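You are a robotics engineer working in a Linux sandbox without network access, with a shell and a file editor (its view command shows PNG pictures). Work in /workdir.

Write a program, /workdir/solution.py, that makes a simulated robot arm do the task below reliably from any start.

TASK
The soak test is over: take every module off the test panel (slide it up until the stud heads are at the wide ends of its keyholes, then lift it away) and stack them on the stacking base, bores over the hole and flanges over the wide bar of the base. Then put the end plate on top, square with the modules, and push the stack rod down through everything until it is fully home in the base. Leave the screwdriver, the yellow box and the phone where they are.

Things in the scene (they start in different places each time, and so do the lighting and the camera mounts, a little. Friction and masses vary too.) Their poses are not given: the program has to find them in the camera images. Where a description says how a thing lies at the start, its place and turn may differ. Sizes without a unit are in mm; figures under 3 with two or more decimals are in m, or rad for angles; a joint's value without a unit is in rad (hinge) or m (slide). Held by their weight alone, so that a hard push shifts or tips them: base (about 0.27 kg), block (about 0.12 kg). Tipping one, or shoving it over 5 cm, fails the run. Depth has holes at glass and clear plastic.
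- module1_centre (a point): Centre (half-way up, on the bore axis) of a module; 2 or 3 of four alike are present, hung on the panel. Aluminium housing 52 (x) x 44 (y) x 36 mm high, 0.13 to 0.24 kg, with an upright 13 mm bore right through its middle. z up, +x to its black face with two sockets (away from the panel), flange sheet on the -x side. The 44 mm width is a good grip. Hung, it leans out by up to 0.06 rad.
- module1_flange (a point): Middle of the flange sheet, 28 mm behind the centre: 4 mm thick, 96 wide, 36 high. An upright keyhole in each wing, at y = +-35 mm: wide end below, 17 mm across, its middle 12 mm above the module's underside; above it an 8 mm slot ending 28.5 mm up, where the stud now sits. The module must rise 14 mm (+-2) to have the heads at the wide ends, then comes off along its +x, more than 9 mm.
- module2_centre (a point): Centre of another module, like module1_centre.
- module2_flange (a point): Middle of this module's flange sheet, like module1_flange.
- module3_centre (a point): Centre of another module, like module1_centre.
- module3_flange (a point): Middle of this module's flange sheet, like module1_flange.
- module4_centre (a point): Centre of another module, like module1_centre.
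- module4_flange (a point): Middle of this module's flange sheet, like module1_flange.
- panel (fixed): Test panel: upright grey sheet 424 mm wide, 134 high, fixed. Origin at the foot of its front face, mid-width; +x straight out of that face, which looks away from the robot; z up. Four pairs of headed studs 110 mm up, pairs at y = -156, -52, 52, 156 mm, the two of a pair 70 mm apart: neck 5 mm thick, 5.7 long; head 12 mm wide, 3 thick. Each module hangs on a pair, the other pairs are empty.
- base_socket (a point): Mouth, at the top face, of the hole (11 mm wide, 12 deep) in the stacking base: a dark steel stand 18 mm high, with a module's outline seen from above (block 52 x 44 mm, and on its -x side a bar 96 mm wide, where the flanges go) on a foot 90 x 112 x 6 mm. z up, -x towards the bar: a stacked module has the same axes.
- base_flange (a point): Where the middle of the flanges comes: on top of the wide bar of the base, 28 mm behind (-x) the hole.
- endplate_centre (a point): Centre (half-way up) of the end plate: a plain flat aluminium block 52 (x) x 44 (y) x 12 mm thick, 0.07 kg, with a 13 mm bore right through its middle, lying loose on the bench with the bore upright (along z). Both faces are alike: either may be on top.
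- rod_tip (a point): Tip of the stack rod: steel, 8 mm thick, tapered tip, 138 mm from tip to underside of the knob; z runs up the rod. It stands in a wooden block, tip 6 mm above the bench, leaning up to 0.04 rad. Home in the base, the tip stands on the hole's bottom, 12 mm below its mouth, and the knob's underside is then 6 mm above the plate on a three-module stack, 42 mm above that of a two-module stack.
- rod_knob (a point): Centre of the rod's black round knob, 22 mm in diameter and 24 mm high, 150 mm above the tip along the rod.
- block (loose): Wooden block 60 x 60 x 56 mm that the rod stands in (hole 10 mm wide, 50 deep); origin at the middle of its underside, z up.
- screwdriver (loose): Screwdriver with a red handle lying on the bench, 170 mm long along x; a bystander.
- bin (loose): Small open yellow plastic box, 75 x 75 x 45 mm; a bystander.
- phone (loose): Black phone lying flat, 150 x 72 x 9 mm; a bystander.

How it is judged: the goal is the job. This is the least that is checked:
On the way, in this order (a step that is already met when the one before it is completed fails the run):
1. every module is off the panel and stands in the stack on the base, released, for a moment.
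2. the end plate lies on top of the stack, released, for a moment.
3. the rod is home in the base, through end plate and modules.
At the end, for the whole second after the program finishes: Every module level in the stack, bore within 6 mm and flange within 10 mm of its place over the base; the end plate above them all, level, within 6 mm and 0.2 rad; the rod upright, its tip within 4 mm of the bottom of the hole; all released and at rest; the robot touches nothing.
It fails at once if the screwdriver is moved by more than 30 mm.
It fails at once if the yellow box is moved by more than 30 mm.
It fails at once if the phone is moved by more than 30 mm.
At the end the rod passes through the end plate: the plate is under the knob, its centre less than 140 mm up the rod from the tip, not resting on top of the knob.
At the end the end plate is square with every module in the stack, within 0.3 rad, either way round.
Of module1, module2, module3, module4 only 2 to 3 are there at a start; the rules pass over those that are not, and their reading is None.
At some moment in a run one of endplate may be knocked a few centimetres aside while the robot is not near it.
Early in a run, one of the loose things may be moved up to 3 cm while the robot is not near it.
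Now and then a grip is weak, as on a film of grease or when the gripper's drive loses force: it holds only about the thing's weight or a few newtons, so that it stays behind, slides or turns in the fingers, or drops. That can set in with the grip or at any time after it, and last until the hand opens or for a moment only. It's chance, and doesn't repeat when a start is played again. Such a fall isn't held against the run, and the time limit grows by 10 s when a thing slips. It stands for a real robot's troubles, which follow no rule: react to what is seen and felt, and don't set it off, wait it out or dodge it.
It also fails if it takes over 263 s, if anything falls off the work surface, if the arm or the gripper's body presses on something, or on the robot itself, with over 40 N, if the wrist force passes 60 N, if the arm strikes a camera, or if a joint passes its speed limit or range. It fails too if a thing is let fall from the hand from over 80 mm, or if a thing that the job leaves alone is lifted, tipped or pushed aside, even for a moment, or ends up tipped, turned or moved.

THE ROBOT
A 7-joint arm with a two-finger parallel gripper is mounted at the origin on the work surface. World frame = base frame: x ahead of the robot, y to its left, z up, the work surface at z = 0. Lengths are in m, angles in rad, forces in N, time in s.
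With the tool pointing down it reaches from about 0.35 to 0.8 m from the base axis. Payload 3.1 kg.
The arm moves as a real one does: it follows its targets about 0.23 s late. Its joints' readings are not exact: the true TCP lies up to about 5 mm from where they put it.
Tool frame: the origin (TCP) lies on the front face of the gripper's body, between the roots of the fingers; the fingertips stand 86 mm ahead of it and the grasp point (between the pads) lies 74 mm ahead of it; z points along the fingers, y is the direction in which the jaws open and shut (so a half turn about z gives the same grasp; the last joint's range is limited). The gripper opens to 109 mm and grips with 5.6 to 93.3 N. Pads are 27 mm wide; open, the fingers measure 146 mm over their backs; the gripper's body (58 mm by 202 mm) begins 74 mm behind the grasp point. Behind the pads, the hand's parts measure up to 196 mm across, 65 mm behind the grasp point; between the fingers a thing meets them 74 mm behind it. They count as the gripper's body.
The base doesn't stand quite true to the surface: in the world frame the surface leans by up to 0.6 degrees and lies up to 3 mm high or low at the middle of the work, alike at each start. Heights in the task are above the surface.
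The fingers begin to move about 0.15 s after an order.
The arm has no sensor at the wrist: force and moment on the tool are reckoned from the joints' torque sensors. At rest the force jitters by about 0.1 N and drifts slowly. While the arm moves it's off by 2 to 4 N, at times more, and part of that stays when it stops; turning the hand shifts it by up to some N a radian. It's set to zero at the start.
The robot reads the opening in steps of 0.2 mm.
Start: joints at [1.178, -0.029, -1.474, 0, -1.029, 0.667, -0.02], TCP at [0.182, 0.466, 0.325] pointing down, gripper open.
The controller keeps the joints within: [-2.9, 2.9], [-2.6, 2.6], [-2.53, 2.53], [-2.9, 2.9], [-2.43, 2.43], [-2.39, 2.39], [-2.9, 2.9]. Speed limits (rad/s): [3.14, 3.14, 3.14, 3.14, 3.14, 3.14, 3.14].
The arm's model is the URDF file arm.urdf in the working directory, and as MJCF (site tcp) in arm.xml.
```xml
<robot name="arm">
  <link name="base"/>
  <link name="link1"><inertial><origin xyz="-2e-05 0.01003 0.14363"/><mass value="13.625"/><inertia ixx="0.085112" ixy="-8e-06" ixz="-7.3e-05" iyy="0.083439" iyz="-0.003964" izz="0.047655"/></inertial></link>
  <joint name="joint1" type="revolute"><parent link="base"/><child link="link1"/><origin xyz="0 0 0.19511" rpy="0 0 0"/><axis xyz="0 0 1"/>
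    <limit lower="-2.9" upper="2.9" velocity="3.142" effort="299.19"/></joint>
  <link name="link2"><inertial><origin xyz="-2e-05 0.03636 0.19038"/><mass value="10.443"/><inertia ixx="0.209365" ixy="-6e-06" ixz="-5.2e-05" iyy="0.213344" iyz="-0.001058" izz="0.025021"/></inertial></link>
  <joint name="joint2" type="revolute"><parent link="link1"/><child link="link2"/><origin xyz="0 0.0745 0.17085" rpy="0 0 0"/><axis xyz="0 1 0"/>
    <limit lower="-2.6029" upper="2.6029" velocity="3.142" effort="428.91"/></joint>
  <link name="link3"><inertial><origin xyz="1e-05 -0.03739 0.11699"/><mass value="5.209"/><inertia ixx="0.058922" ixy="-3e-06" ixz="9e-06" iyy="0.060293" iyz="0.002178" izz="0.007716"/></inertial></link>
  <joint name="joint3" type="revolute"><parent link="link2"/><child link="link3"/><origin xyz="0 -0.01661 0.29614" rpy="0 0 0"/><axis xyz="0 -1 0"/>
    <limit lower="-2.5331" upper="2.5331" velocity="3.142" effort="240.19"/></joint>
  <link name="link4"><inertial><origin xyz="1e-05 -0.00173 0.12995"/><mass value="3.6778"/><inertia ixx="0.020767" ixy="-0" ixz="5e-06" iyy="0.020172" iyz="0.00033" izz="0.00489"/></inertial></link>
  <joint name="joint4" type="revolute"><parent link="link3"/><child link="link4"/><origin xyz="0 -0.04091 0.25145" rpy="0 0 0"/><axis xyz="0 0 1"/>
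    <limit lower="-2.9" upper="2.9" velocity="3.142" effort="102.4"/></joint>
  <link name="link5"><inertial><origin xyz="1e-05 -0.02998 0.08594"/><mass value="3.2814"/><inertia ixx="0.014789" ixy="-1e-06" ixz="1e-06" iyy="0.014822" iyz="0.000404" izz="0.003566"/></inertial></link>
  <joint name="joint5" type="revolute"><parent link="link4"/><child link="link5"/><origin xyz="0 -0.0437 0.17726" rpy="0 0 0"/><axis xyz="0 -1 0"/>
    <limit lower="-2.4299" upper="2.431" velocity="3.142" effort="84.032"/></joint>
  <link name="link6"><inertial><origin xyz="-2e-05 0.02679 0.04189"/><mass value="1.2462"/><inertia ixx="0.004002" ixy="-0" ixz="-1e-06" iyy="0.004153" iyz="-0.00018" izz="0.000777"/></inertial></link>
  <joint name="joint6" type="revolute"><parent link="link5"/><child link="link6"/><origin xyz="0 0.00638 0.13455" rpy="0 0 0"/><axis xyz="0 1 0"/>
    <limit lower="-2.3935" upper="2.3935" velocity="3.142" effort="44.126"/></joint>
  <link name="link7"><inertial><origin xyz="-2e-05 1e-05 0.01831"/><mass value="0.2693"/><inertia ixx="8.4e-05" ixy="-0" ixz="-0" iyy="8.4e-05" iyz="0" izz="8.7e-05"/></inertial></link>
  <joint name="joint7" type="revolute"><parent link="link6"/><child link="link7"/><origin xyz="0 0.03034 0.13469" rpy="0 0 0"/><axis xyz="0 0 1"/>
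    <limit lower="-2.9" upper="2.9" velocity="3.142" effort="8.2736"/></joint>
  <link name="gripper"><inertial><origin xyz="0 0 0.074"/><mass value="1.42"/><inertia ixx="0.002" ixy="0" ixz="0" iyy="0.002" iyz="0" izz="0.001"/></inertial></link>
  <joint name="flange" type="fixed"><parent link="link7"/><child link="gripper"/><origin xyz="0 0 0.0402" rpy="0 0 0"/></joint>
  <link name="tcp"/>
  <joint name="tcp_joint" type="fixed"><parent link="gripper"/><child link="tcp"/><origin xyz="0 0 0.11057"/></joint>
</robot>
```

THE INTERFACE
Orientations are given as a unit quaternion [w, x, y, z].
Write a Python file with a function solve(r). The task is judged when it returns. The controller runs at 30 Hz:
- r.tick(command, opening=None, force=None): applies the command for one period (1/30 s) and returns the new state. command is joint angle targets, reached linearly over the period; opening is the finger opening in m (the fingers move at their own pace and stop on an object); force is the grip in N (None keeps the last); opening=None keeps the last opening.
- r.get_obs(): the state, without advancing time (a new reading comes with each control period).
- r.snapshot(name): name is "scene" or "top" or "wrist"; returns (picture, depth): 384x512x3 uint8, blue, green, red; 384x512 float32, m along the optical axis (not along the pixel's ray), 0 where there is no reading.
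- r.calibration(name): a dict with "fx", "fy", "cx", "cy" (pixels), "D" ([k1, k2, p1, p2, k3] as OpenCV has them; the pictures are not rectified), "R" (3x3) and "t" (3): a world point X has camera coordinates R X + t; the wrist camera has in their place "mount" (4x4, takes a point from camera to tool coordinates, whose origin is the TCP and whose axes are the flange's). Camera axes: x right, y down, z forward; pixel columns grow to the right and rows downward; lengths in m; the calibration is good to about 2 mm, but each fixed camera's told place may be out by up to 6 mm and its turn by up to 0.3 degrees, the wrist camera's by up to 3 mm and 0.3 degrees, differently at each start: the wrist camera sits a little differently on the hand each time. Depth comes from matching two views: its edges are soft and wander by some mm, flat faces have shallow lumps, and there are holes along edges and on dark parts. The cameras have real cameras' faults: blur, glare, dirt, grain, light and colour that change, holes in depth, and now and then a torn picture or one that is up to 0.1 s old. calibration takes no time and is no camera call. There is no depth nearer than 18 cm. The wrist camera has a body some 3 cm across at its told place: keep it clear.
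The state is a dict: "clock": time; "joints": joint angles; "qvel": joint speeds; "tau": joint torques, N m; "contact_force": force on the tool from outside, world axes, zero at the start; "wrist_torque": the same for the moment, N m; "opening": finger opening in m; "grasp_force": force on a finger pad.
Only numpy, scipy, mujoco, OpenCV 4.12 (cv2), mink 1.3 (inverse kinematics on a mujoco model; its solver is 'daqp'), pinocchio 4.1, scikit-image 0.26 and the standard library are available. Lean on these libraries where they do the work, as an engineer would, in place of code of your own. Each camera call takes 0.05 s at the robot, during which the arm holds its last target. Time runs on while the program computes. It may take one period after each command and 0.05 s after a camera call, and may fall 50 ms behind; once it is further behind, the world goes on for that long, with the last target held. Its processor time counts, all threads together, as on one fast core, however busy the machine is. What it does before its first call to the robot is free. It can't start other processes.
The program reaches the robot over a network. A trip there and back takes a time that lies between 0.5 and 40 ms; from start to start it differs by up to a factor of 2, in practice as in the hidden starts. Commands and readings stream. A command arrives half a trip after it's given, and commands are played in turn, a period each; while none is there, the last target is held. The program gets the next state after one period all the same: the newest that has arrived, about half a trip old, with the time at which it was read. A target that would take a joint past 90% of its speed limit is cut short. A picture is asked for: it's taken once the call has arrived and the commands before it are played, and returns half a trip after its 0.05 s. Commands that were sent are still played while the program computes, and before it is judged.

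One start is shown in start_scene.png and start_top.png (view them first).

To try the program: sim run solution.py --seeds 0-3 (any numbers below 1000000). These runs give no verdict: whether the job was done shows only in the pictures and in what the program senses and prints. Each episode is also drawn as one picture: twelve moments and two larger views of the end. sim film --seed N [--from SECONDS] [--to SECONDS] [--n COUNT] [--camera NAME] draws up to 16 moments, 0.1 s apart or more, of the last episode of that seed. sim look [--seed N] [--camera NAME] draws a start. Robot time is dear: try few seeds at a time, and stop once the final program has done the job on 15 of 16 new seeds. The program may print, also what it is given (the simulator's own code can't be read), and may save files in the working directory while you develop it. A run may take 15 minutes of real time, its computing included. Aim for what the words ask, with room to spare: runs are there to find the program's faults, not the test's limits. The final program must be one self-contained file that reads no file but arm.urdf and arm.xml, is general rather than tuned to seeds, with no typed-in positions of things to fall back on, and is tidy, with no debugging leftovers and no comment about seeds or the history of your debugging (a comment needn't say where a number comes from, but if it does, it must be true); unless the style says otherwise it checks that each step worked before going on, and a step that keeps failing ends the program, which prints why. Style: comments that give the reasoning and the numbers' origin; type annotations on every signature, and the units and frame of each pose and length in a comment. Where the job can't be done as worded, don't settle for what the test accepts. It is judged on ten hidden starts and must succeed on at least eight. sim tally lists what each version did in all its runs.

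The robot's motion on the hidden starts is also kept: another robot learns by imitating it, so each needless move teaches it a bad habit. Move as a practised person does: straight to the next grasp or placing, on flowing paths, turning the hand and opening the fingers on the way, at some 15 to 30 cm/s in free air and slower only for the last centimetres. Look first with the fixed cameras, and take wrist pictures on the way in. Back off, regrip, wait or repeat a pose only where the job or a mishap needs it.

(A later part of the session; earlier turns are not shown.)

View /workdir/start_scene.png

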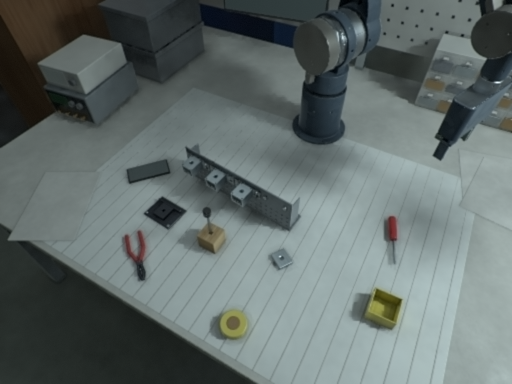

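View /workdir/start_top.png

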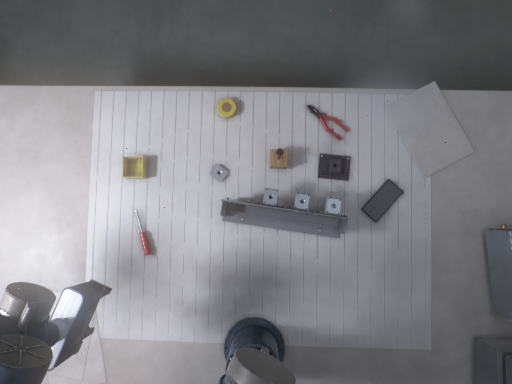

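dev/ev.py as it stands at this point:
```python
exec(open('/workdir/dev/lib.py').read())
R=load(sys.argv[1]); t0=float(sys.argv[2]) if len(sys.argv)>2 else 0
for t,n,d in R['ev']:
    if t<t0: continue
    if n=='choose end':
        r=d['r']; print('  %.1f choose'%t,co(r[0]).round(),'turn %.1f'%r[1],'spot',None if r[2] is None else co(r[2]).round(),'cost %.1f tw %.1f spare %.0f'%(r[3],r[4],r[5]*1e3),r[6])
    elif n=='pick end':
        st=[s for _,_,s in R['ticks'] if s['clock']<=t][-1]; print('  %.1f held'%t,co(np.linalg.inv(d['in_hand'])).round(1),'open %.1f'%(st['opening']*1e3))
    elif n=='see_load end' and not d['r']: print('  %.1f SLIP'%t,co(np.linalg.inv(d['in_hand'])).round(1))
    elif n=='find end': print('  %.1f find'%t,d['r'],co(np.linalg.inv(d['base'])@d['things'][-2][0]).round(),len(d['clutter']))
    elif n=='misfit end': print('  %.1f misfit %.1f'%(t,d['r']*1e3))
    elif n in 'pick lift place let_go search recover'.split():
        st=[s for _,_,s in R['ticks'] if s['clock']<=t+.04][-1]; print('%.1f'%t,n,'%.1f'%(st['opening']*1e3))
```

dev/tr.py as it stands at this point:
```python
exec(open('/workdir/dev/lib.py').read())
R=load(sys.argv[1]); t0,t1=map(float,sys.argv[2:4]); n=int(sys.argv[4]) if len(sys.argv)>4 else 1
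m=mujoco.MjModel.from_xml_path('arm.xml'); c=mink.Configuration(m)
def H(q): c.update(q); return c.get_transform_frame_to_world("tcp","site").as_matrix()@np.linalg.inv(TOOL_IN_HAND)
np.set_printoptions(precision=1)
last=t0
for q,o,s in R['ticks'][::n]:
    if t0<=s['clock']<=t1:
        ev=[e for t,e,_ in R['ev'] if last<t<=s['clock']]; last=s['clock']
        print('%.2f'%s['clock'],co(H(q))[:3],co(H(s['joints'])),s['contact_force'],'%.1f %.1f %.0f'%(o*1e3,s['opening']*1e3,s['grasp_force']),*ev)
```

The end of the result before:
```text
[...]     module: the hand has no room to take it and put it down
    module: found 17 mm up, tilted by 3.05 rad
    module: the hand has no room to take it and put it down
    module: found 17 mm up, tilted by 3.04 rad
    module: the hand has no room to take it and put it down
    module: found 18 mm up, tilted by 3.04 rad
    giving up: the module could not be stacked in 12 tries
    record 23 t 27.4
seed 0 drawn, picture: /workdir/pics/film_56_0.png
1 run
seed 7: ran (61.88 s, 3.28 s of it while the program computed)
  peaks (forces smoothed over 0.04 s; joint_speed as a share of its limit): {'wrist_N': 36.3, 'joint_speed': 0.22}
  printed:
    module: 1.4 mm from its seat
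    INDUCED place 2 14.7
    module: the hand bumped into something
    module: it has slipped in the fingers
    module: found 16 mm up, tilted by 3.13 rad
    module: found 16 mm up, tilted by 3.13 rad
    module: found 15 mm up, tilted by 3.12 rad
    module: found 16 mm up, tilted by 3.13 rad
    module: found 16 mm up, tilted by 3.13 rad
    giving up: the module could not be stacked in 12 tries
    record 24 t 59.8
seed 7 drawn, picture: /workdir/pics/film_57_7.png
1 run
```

```bash
cd /workdir && python3 dev/ev.py 24 12 | head -70; python3 dev/tr.py 24 14.4 16 2 | cut -c1-150; python3 dev/ev.py 23 4 | head -30; cat > dev/finds.py <<'E'
exec(open('/workdir/dev/lib.py').read())
ims=[]
for k in sys.argv[1:]:
    R=load(k); c=0
    for t,n,d in R['ev']:
        if n=='find end' and c<4:
            c+=1; i=max(i for i,s in enumerate(R['shots']) if s[2]<=t); v=view(R,i)
            F=[f for f in R['fits'] if f['shot']==i and f['spread'][5]==80]
            print(k,t,[(round(f['support'],2),round(f['score'],2),int(f['vis'].sum()),round(float(f['pose'][2,2]),1),round(yaw_of(f['pose']),1)) for f in F])
            if F: f=max(F,key=lambda f:f['score']); ims.append(crop(v,f['px'],f['vis'],f'{k} {t:.1f}',480))
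            else: ims.append(cv2.resize(v.colour.astype(np.uint8),(480,480)))
tile(ims,4)
E
python3 dev/finds.py 23 24
```

View /workdir/pics/v.png

```text
12.8 place 43.9
16.0 recover 44.1
16.0 lift 44.1
17.5 place 44.1
  19.3 SLIP [ 0.9 -0.4  2.7  0.  -1.6 -0. ]
  20.1 SLIP [ 0.9 -0.4  2.7  0.  -1.6 -0. ]
20.1 recover 42.9
20.1 lift 42.9
  22.3 choose [ 0.  0.  2.  0. -0.  0.] turn 0.0 spot [520.  54.  20.  24.   7.   9.] cost 6.1 tw 0.0 spare 24 False
22.3 place 42.9
24.7 let_go 42.9
25.3 search 68.1
  26.6 find True [ -10. -469.  -12.  -30.  -11.   -1.] 3
26.6 pick 99.9
  26.6 choose [   6.    0.    0.    0.   -0. 3142.] turn 0.0 spot [  529.   154.    22.    24.     7. -3121.] cost 16.1 tw 0.0 spare 24 False
  28.5 choose [   6.    0.    0.    0.   -0. 3142.] turn 0.0 spot [  529.   154.    22.    24.     7. -3121.] cost 16.0 tw 0.0 spare 24 False
  30.4 held [    6.8     0.      1.7     0.      0.6 -3141.6] open 43.9
30.4 lift 43.9
30.4 place 43.9
33.2 let_go 43.9
33.8 search 68.1
  35.3 find True [  -9. -470.  -12.  -29.  -11.   -1.] 3
35.3 pick 99.9
  35.3 choose [   6.    0.    0.    0.   -0. 3142.] turn 0.0 spot [  539.    34.    20.    24.    11. -3121.] cost 16.1 tw 0.0 spare 24 False
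  37.1 choose [   6.    0.    0.    0.   -0. 3142.] turn 0.0 spot [  539.    34.    20.    24.    11. -3121.] cost 16.0 tw 0.0 spare 24 False
  38.9 held [    6.9     0.1    -0.6     0.      0.6 -3141.6] open 43.9
38.9 lift 43.9
38.9 place 43.9
41.5 let_go 43.9
42.1 search 68.1
  43.3 find True [  -9. -470.  -12.  -29.  -11.   -1.] 3
43.3 pick 99.9
  43.3 choose [   6.    0.    0.    0.   -0. 3142.] turn 0.0 spot [  538.   -86.    19.    24.    12. -3114.] cost 16.1 tw 0.0 spare 24 False
  45.2 choose [   6.    0.    0.    0.   -0. 3142.] turn 0.0 spot [  528.   139.    22.    24.    12. -3114.] cost 16.0 tw 0.0 spare 24 False
  47.0 held [   6.9   -0.2   -0.3    0.     0.6 3141.6] open 43.9
47.0 lift 43.9
47.0 place 43.9
49.7 let_go 43.9
50.3 search 68.1
  51.7 find True [  -9. -470.  -12.  -29.  -11.   -1.] 3
51.7 pick 99.9
  51.7 choose [   6.    0.    0.    0.   -0. 3142.] turn 0.0 spot [  533.    18.    20.    24.     5. -3120.] cost 16.1 tw 0.0 spare 24 False
  53.5 choose [   6.    0.    0.    0.   -0. 3142.] turn 0.0 spot [  533.    18.    20.    24.     5. -3120.] cost 16.0 tw 0.0 spare 24 False
  55.5 held [    6.6    -0.1    -0.3     0.      0.5 -3141.6] open 43.9
55.5 lift 43.9
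55.5 place 43.9
58.0 let_go 43.9
58.6 search 68.1
  59.8 find True [  -9. -470.  -12.  -29.  -11.   -1.] 4
14.40 [641.5 240.7 132.6] [617.5 189.1 129.3   5.6  18.2   7.8] [-0.8 -5.1 -1.8] 0.0 43.9 25
14.47 [643.3 245.  128.4] [624.3 205.  129.5  10.   15.7   8.2] [-0.4 -4.3 -1.8] 0.0 43.9 25
14.53 [641.9 241.8 121.1] [630.7 219.6 129.   14.7  12.1   8.9] [-0.3 -2.8 -1. ] 0.0 43.9 25
14.60 [640.3 238.5 113.6] [634.8 230.3 126.7  18.4   9.6   9.6] [-0.4 -1.9 -1.7] 0.0 43.9 25
14.67 [640.1 238.1 107.6] [636.1 235.1 122.3  19.3  10.1   8.9] [-0.8 -2.4 -2.3] 0.0 43.9 25
14.73 [640.  238.2 102.9] [636.4 235.6 117.6  17.6  11.8   7.1] [-1.1 -4.  -2.7] 0.0 43.9 25
14.80 [640.  238.2 100.1] [637.4 235.4 114.   15.6  10.6   6.7] [-1.5 -4.8 -1.6] 90.0 43.9 25 see_load
14.93 [640.  238.2  98. ] [639.4 236.3 106.7  14.4   6.2   8.1] [-0.4 -4.6 -0.3] 90.0 47.2 0 see_load end see_base
15.00 [640.  238.2  96. ] [639.7 236.5 104.2  14.3   5.6   8.2] [-0.5 -4.9 -0.3] 0.0 57.9 0 see_base end
15.07 [639.9 238.2  95. ] [640.3 237.1 102.2  14.6   3.9   8.8] [-0.2 -4.5 -0. ] 0.0 70.7 0
15.13 [639.7 238.2  94. ] [640.4 237.5 100.2  15.    3.4   9. ] [-0.1 -4.6  0.2] 0.0 77.5 0
15.20 [639.5 238.2  91.6] [640.2 237.6  98.2  16.2   3.9   8.8] [-0.1 -4.7 -0.1] 0.0 69.5 0
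15.27 [639.5 238.2  88.1] [640.1 237.7  96.4  18.4   4.    8.7] [-0.3 -4.8  0. ] 0.0 57.4 0
15.39 [639.6 238.3  85. ] [640.9 238.   94.6  21.3   2.    9.2] [-1.9 -6.2 15. ] 0.0 44.1 25 see_load
15.46 [639.6 238.3  82.2] [641.4 238.2  94.5  21.8   1.1   9.5] [-4.5 -6.3 22.5] 0.0 44.1 25
15.53 [639.5 238.3  80.6] [642.3 238.6  94.4  22.2  -1.2  10.3] [-6.1 -6.8 30.2] 0.0 44.1 25
15.59 [642.3 238.6  94.5] [643.3 239.   94.4  22.4  -3.5  11. ] [-7.2 -7.1 37.4] 0.0 44.1 25
15.66 [642.1 238.5  95.6] [643.5 239.   94.4  22.4  -3.8  11.1] [-6.7 -7.2 34. ] 0.0 44.1 25
15.72 [641.7 238.3  97.8] [643.6 239.1  94.5  22.3  -4.2  11.2] [-5.7 -6.8 24.5] 0.0 44.1 25
15.79 [641.4 238.2  99.2] [644.  239.2  94.6  22.3  -5.5  11.7] [-2.6 -5.5 13.4] 0.0 44.1 25
15.86 [641.5 238.2  99. ] [643.9 239.2  94.7  22.3  -6.   11.8] [ 0.1 -4.1  3.5] 0.0 44.1 25
15.93 [641.6 238.3  98.4] [642.6 238.8  94.7  22.4  -3.   11. ] [-0.5 -3.9 -1.5] 0.0 44.1 25
15.99 [641.6 238.3  98.4] [640.9 238.3  94.9  22.4   0.8   9.8] [-0.6 -4.5 -2. ] 0.0 44.1 25
  4.2 held [ 0.9  0.3  2.6  0.  -1.4  0. ] open 43.9
4.2 lift 43.9
5.3 place 43.9
6.0 recover 29.1
6.0 let_go 29.1
  6.7 choose [ 0.  0.  2.  0. -0.  0.] turn 0.0 spot None cost 0.1 tw 0.0 spare 24 False
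6.7 search 68.1
  7.8 find True [ 70. 136. -12. 704.  -0.   0.] 2
  7.8 choose [ 0.  0.  2.  0. -0.  0.] turn 0.0 spot None cost 0.1 tw 0.0 spare 24 False
  7.8 choose [ 0.  0.  2.  0. -0.  0.] turn 0.0 spot None cost inf tw 0.0 spare 24 False
7.8 pick 99.9
  7.8 choose [ 0.  0.  2.  0. -0.  0.] turn 0.0 spot None cost 0.1 tw 0.0 spare 24 False
  9.0 choose [ 0.  0.  2.  0. -0.  0.] turn 0.0 spot None cost 0.1 tw 0.0 spare 24 False
  11.5 held [ 0.9  0.1  2.7  0.  -2.   0. ] open 43.9
11.5 lift 43.9
12.6 place 43.9
15.5 let_go 43.9
  16.2 misfit inf
  16.4 misfit 2.5
16.4 pick 68.1
  16.4 choose [ 0.  0.  2.  0. -0.  0.] turn 0.0 spot None cost inf tw 0.0 spare 24 False
16.4 recover 68.1
16.4 let_go 68.1
17.0 search 74.0
  18.9 find True [ 68. 135. -19. 700.   4.  -4.] 2
18.9 pick 99.9
  18.9 choose [ 0.  0.  2.  0. -0.  0.] turn 0.0 spot None cost inf tw 0.0 spare 24 False
18.9 recover 99.9
18.9 let_go 99.9
20.1 search 105.9
23 7.7583 [(0.68, 0.61, 408, -1.0, 0.0), (0.6, 0.57, 291, 1.0, 0.0), (0.68, 0.61, 408, -1.0, 0.0), (0.6, 0.57, 291, 1.0, 0.0), (0.64, 0.57, 291, 1.0, 0.0), (0.69, 0.62, 408, -1.0, 0.0), (0.6, 0.57, 291, 1.0, 0.0), (0.68, 0.61, 408, -1.0, 0.0), (0.64, 0.57, 291, 1.0, 0.0), (0.69, 0.62, 408, -1.0, 0.0), (0.68, 0.61, 408, -1.0, 0.0), (0.61, 0.57, 291, 1.0, 0.0)]
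23 18.875 [(0.55, 0.53, 237, 1.0, 0.0), (0.54, 0.52, 296, -1.0, 0.0), (0.6, 0.58, 237, 1.0, 0.0), (0.63, 0.6, 356, -1.0, 0.0), (0.65, 0.59, 265, 1.0, 0.0), (0.67, 0.6, 354, -1.0, 0.0), (0.67, 0.6, 354, -1.0, 0.0), (0.65, 0.59, 265, 1.0, 0.0), (0.57, 0.55, 356, -1.0, 0.0), (0.56, 0.54, 266, 1.0, 0.0), (0.65, 0.59, 265, 1.0, 0.0), (0.67, 0.6, 354, -1.0, 0.0), (0.33, 0.34, 329, 0.3, -2.0), (0.3, 0.28, 264, 0.3, 1.1), (0.36, 0.43, 442, -0.3, -2.0), (0.21, 0.23, 366, -0.4, 2.8)]
23 21.0583 [(0.57, 0.54, 237, 1.0, 0.0), (0.59, 0.55, 296, -1.0, 0.0), (0.66, 0.57, 237, 1.0, 0.0), (0.62, 0.56, 298, -1.0, 0.0), (0.59, 0.53, 237, 1.0, 0.0), (0.55, 0.5, 356, -1.0, 0.0), (0.65, 0.58, 237, 1.0, 0.0), (0.68, 0.62, 354, -1.0, 0.0), (0.58, 0.54, 237, 1.0, 0.0), (0.62, 0.56, 296, -1.0, 0.0), (0.64, 0.56, 298, -1.0, 0.0), (0.66, 0.58, 237, 1.0, 0.0), (0.23, 0.22, 242, 0.9, -1.8), (0.31, 0.3, 346, -0.9, 1.4), (0.28, 0.27, 434, -0.9, -1.7), (0.35, 0.3, 328, 0.3, -2.0), (0.3, 0.28, 267, 0.3, 1.1), (0.37, 0.32, 438, -0.3, -2.0), (0.45, 0.42, 414, -0.4, -0.1), (0.26, 0.25, 370, -0.5, 3.0), (0.28, 0.31, 273, 0.5, 2.9), (0.4, 0.41, 301, 0.5, -0.1), (0.37, 0.32, 329, 0.3, -2.0), (0.29, 0.27, 267, 0.3, 1.1), (0.39, 0.38, 440, -0.4, -2.0)]
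23 23.25 [(0.59, 0.55, 265, 1.0, 0.0), (0.55, 0.54, 354, -1.0, 0.0), (0.61, 0.59, 354, -1.0, 0.0), (0.62, 0.57, 237, 1.0, 0.0), (0.43, 0.47, 265, 1.0, 0.1), (0.62, 0.58, 237, 1.0, 0.0), (0.56, 0.57, 298, -1.0, 0.0), (0.58, 0.55, 237, 1.0, 0.0), (0.54, 0.52, 354, -1.0, 0.0), (0.54, 0.52, 354, -1.0, 0.0), (0.58, 0.55, 237, 1.0, 0.0)]
24 26.5583 [(0.71, 0.65, 356, -1.0, 0.0), (0.74, 0.65, 266, 1.0, 0.0), (0.71, 0.65, 356, -1.0, 0.0), (0.73, 0.65, 237, 1.0, 0.0), (0.75, 0.65, 266, 1.0, 0.0), (0.7, 0.65, 356, -1.0, 0.0), (0.72, 0.66, 356, -1.0, 0.0), (0.73, 0.65, 266, 1.0, 0.0), (0.69, 0.65, 356, -1.0, 0.0), (0.73, 0.65, 266, 1.0, 0.0), (0.69, 0.65, 356, -1.0, 0.0), (0.73, 0.65, 266, 1.0, 0.0)]
24 35.3167 [(0.72, 0.64, 356, -1.0, 0.0), (0.75, 0.64, 237, 1.0, 0.0), (0.72, 0.65, 298, -1.0, 0.0), (0.74, 0.65, 237, 1.0, 0.0), (0.72, 0.65, 298, -1.0, 0.0), (0.74, 0.65, 237, 1.0, 0.0), (0.75, 0.64, 237, 1.0, 0.0), (0.71, 0.64, 356, -1.0, 0.0), (0.72, 0.65, 298, -1.0, 0.0), (0.73, 0.65, 237, 1.0, 0.0), (0.7, 0.65, 356, -1.0, 0.0), (0.75, 0.65, 237, 1.0, 0.0)]
24 43.3417 [(0.71, 0.66, 354, -1.0, 0.0), (0.75, 0.66, 266, 1.0, 0.0), (0.78, 0.67, 237, 1.0, 0.0), (0.74, 0.67, 356, -1.0, 0.0), (0.74, 0.67, 356, -1.0, 0.0), (0.78, 0.67, 266, 1.0, 0.0), (0.74, 0.67, 356, -1.0, 0.0), (0.78, 0.67, 266, 1.0, 0.0), (0.74, 0.67, 356, -1.0, 0.0), (0.78, 0.67, 266, 1.0, 0.0), (0.7, 0.66, 354, -1.0, 0.0), (0.75, 0.66, 266, 1.0, 0.0)]
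24 51.7417 [(0.69, 0.64, 356, -1.0, 0.0), (0.72, 0.64, 266, 1.0, 0.0), (0.72, 0.64, 266, 1.0, 0.0), (0.69, 0.64, 356, -1.0, 0.0), (0.76, 0.65, 237, 1.0, 0.0), (0.71, 0.65, 298, -1.0, 0.0), (0.72, 0.65, 298, -1.0, 0.0), (0.74, 0.65, 237, 1.0, 0.0), (0.74, 0.65, 237, 1.0, 0.0), (0.72, 0.65, 298, -1.0, 0.0), (0.76, 0.65, 237, 1.0, 0.0), (0.69, 0.65, 356, -1.0, 0.0)]
```

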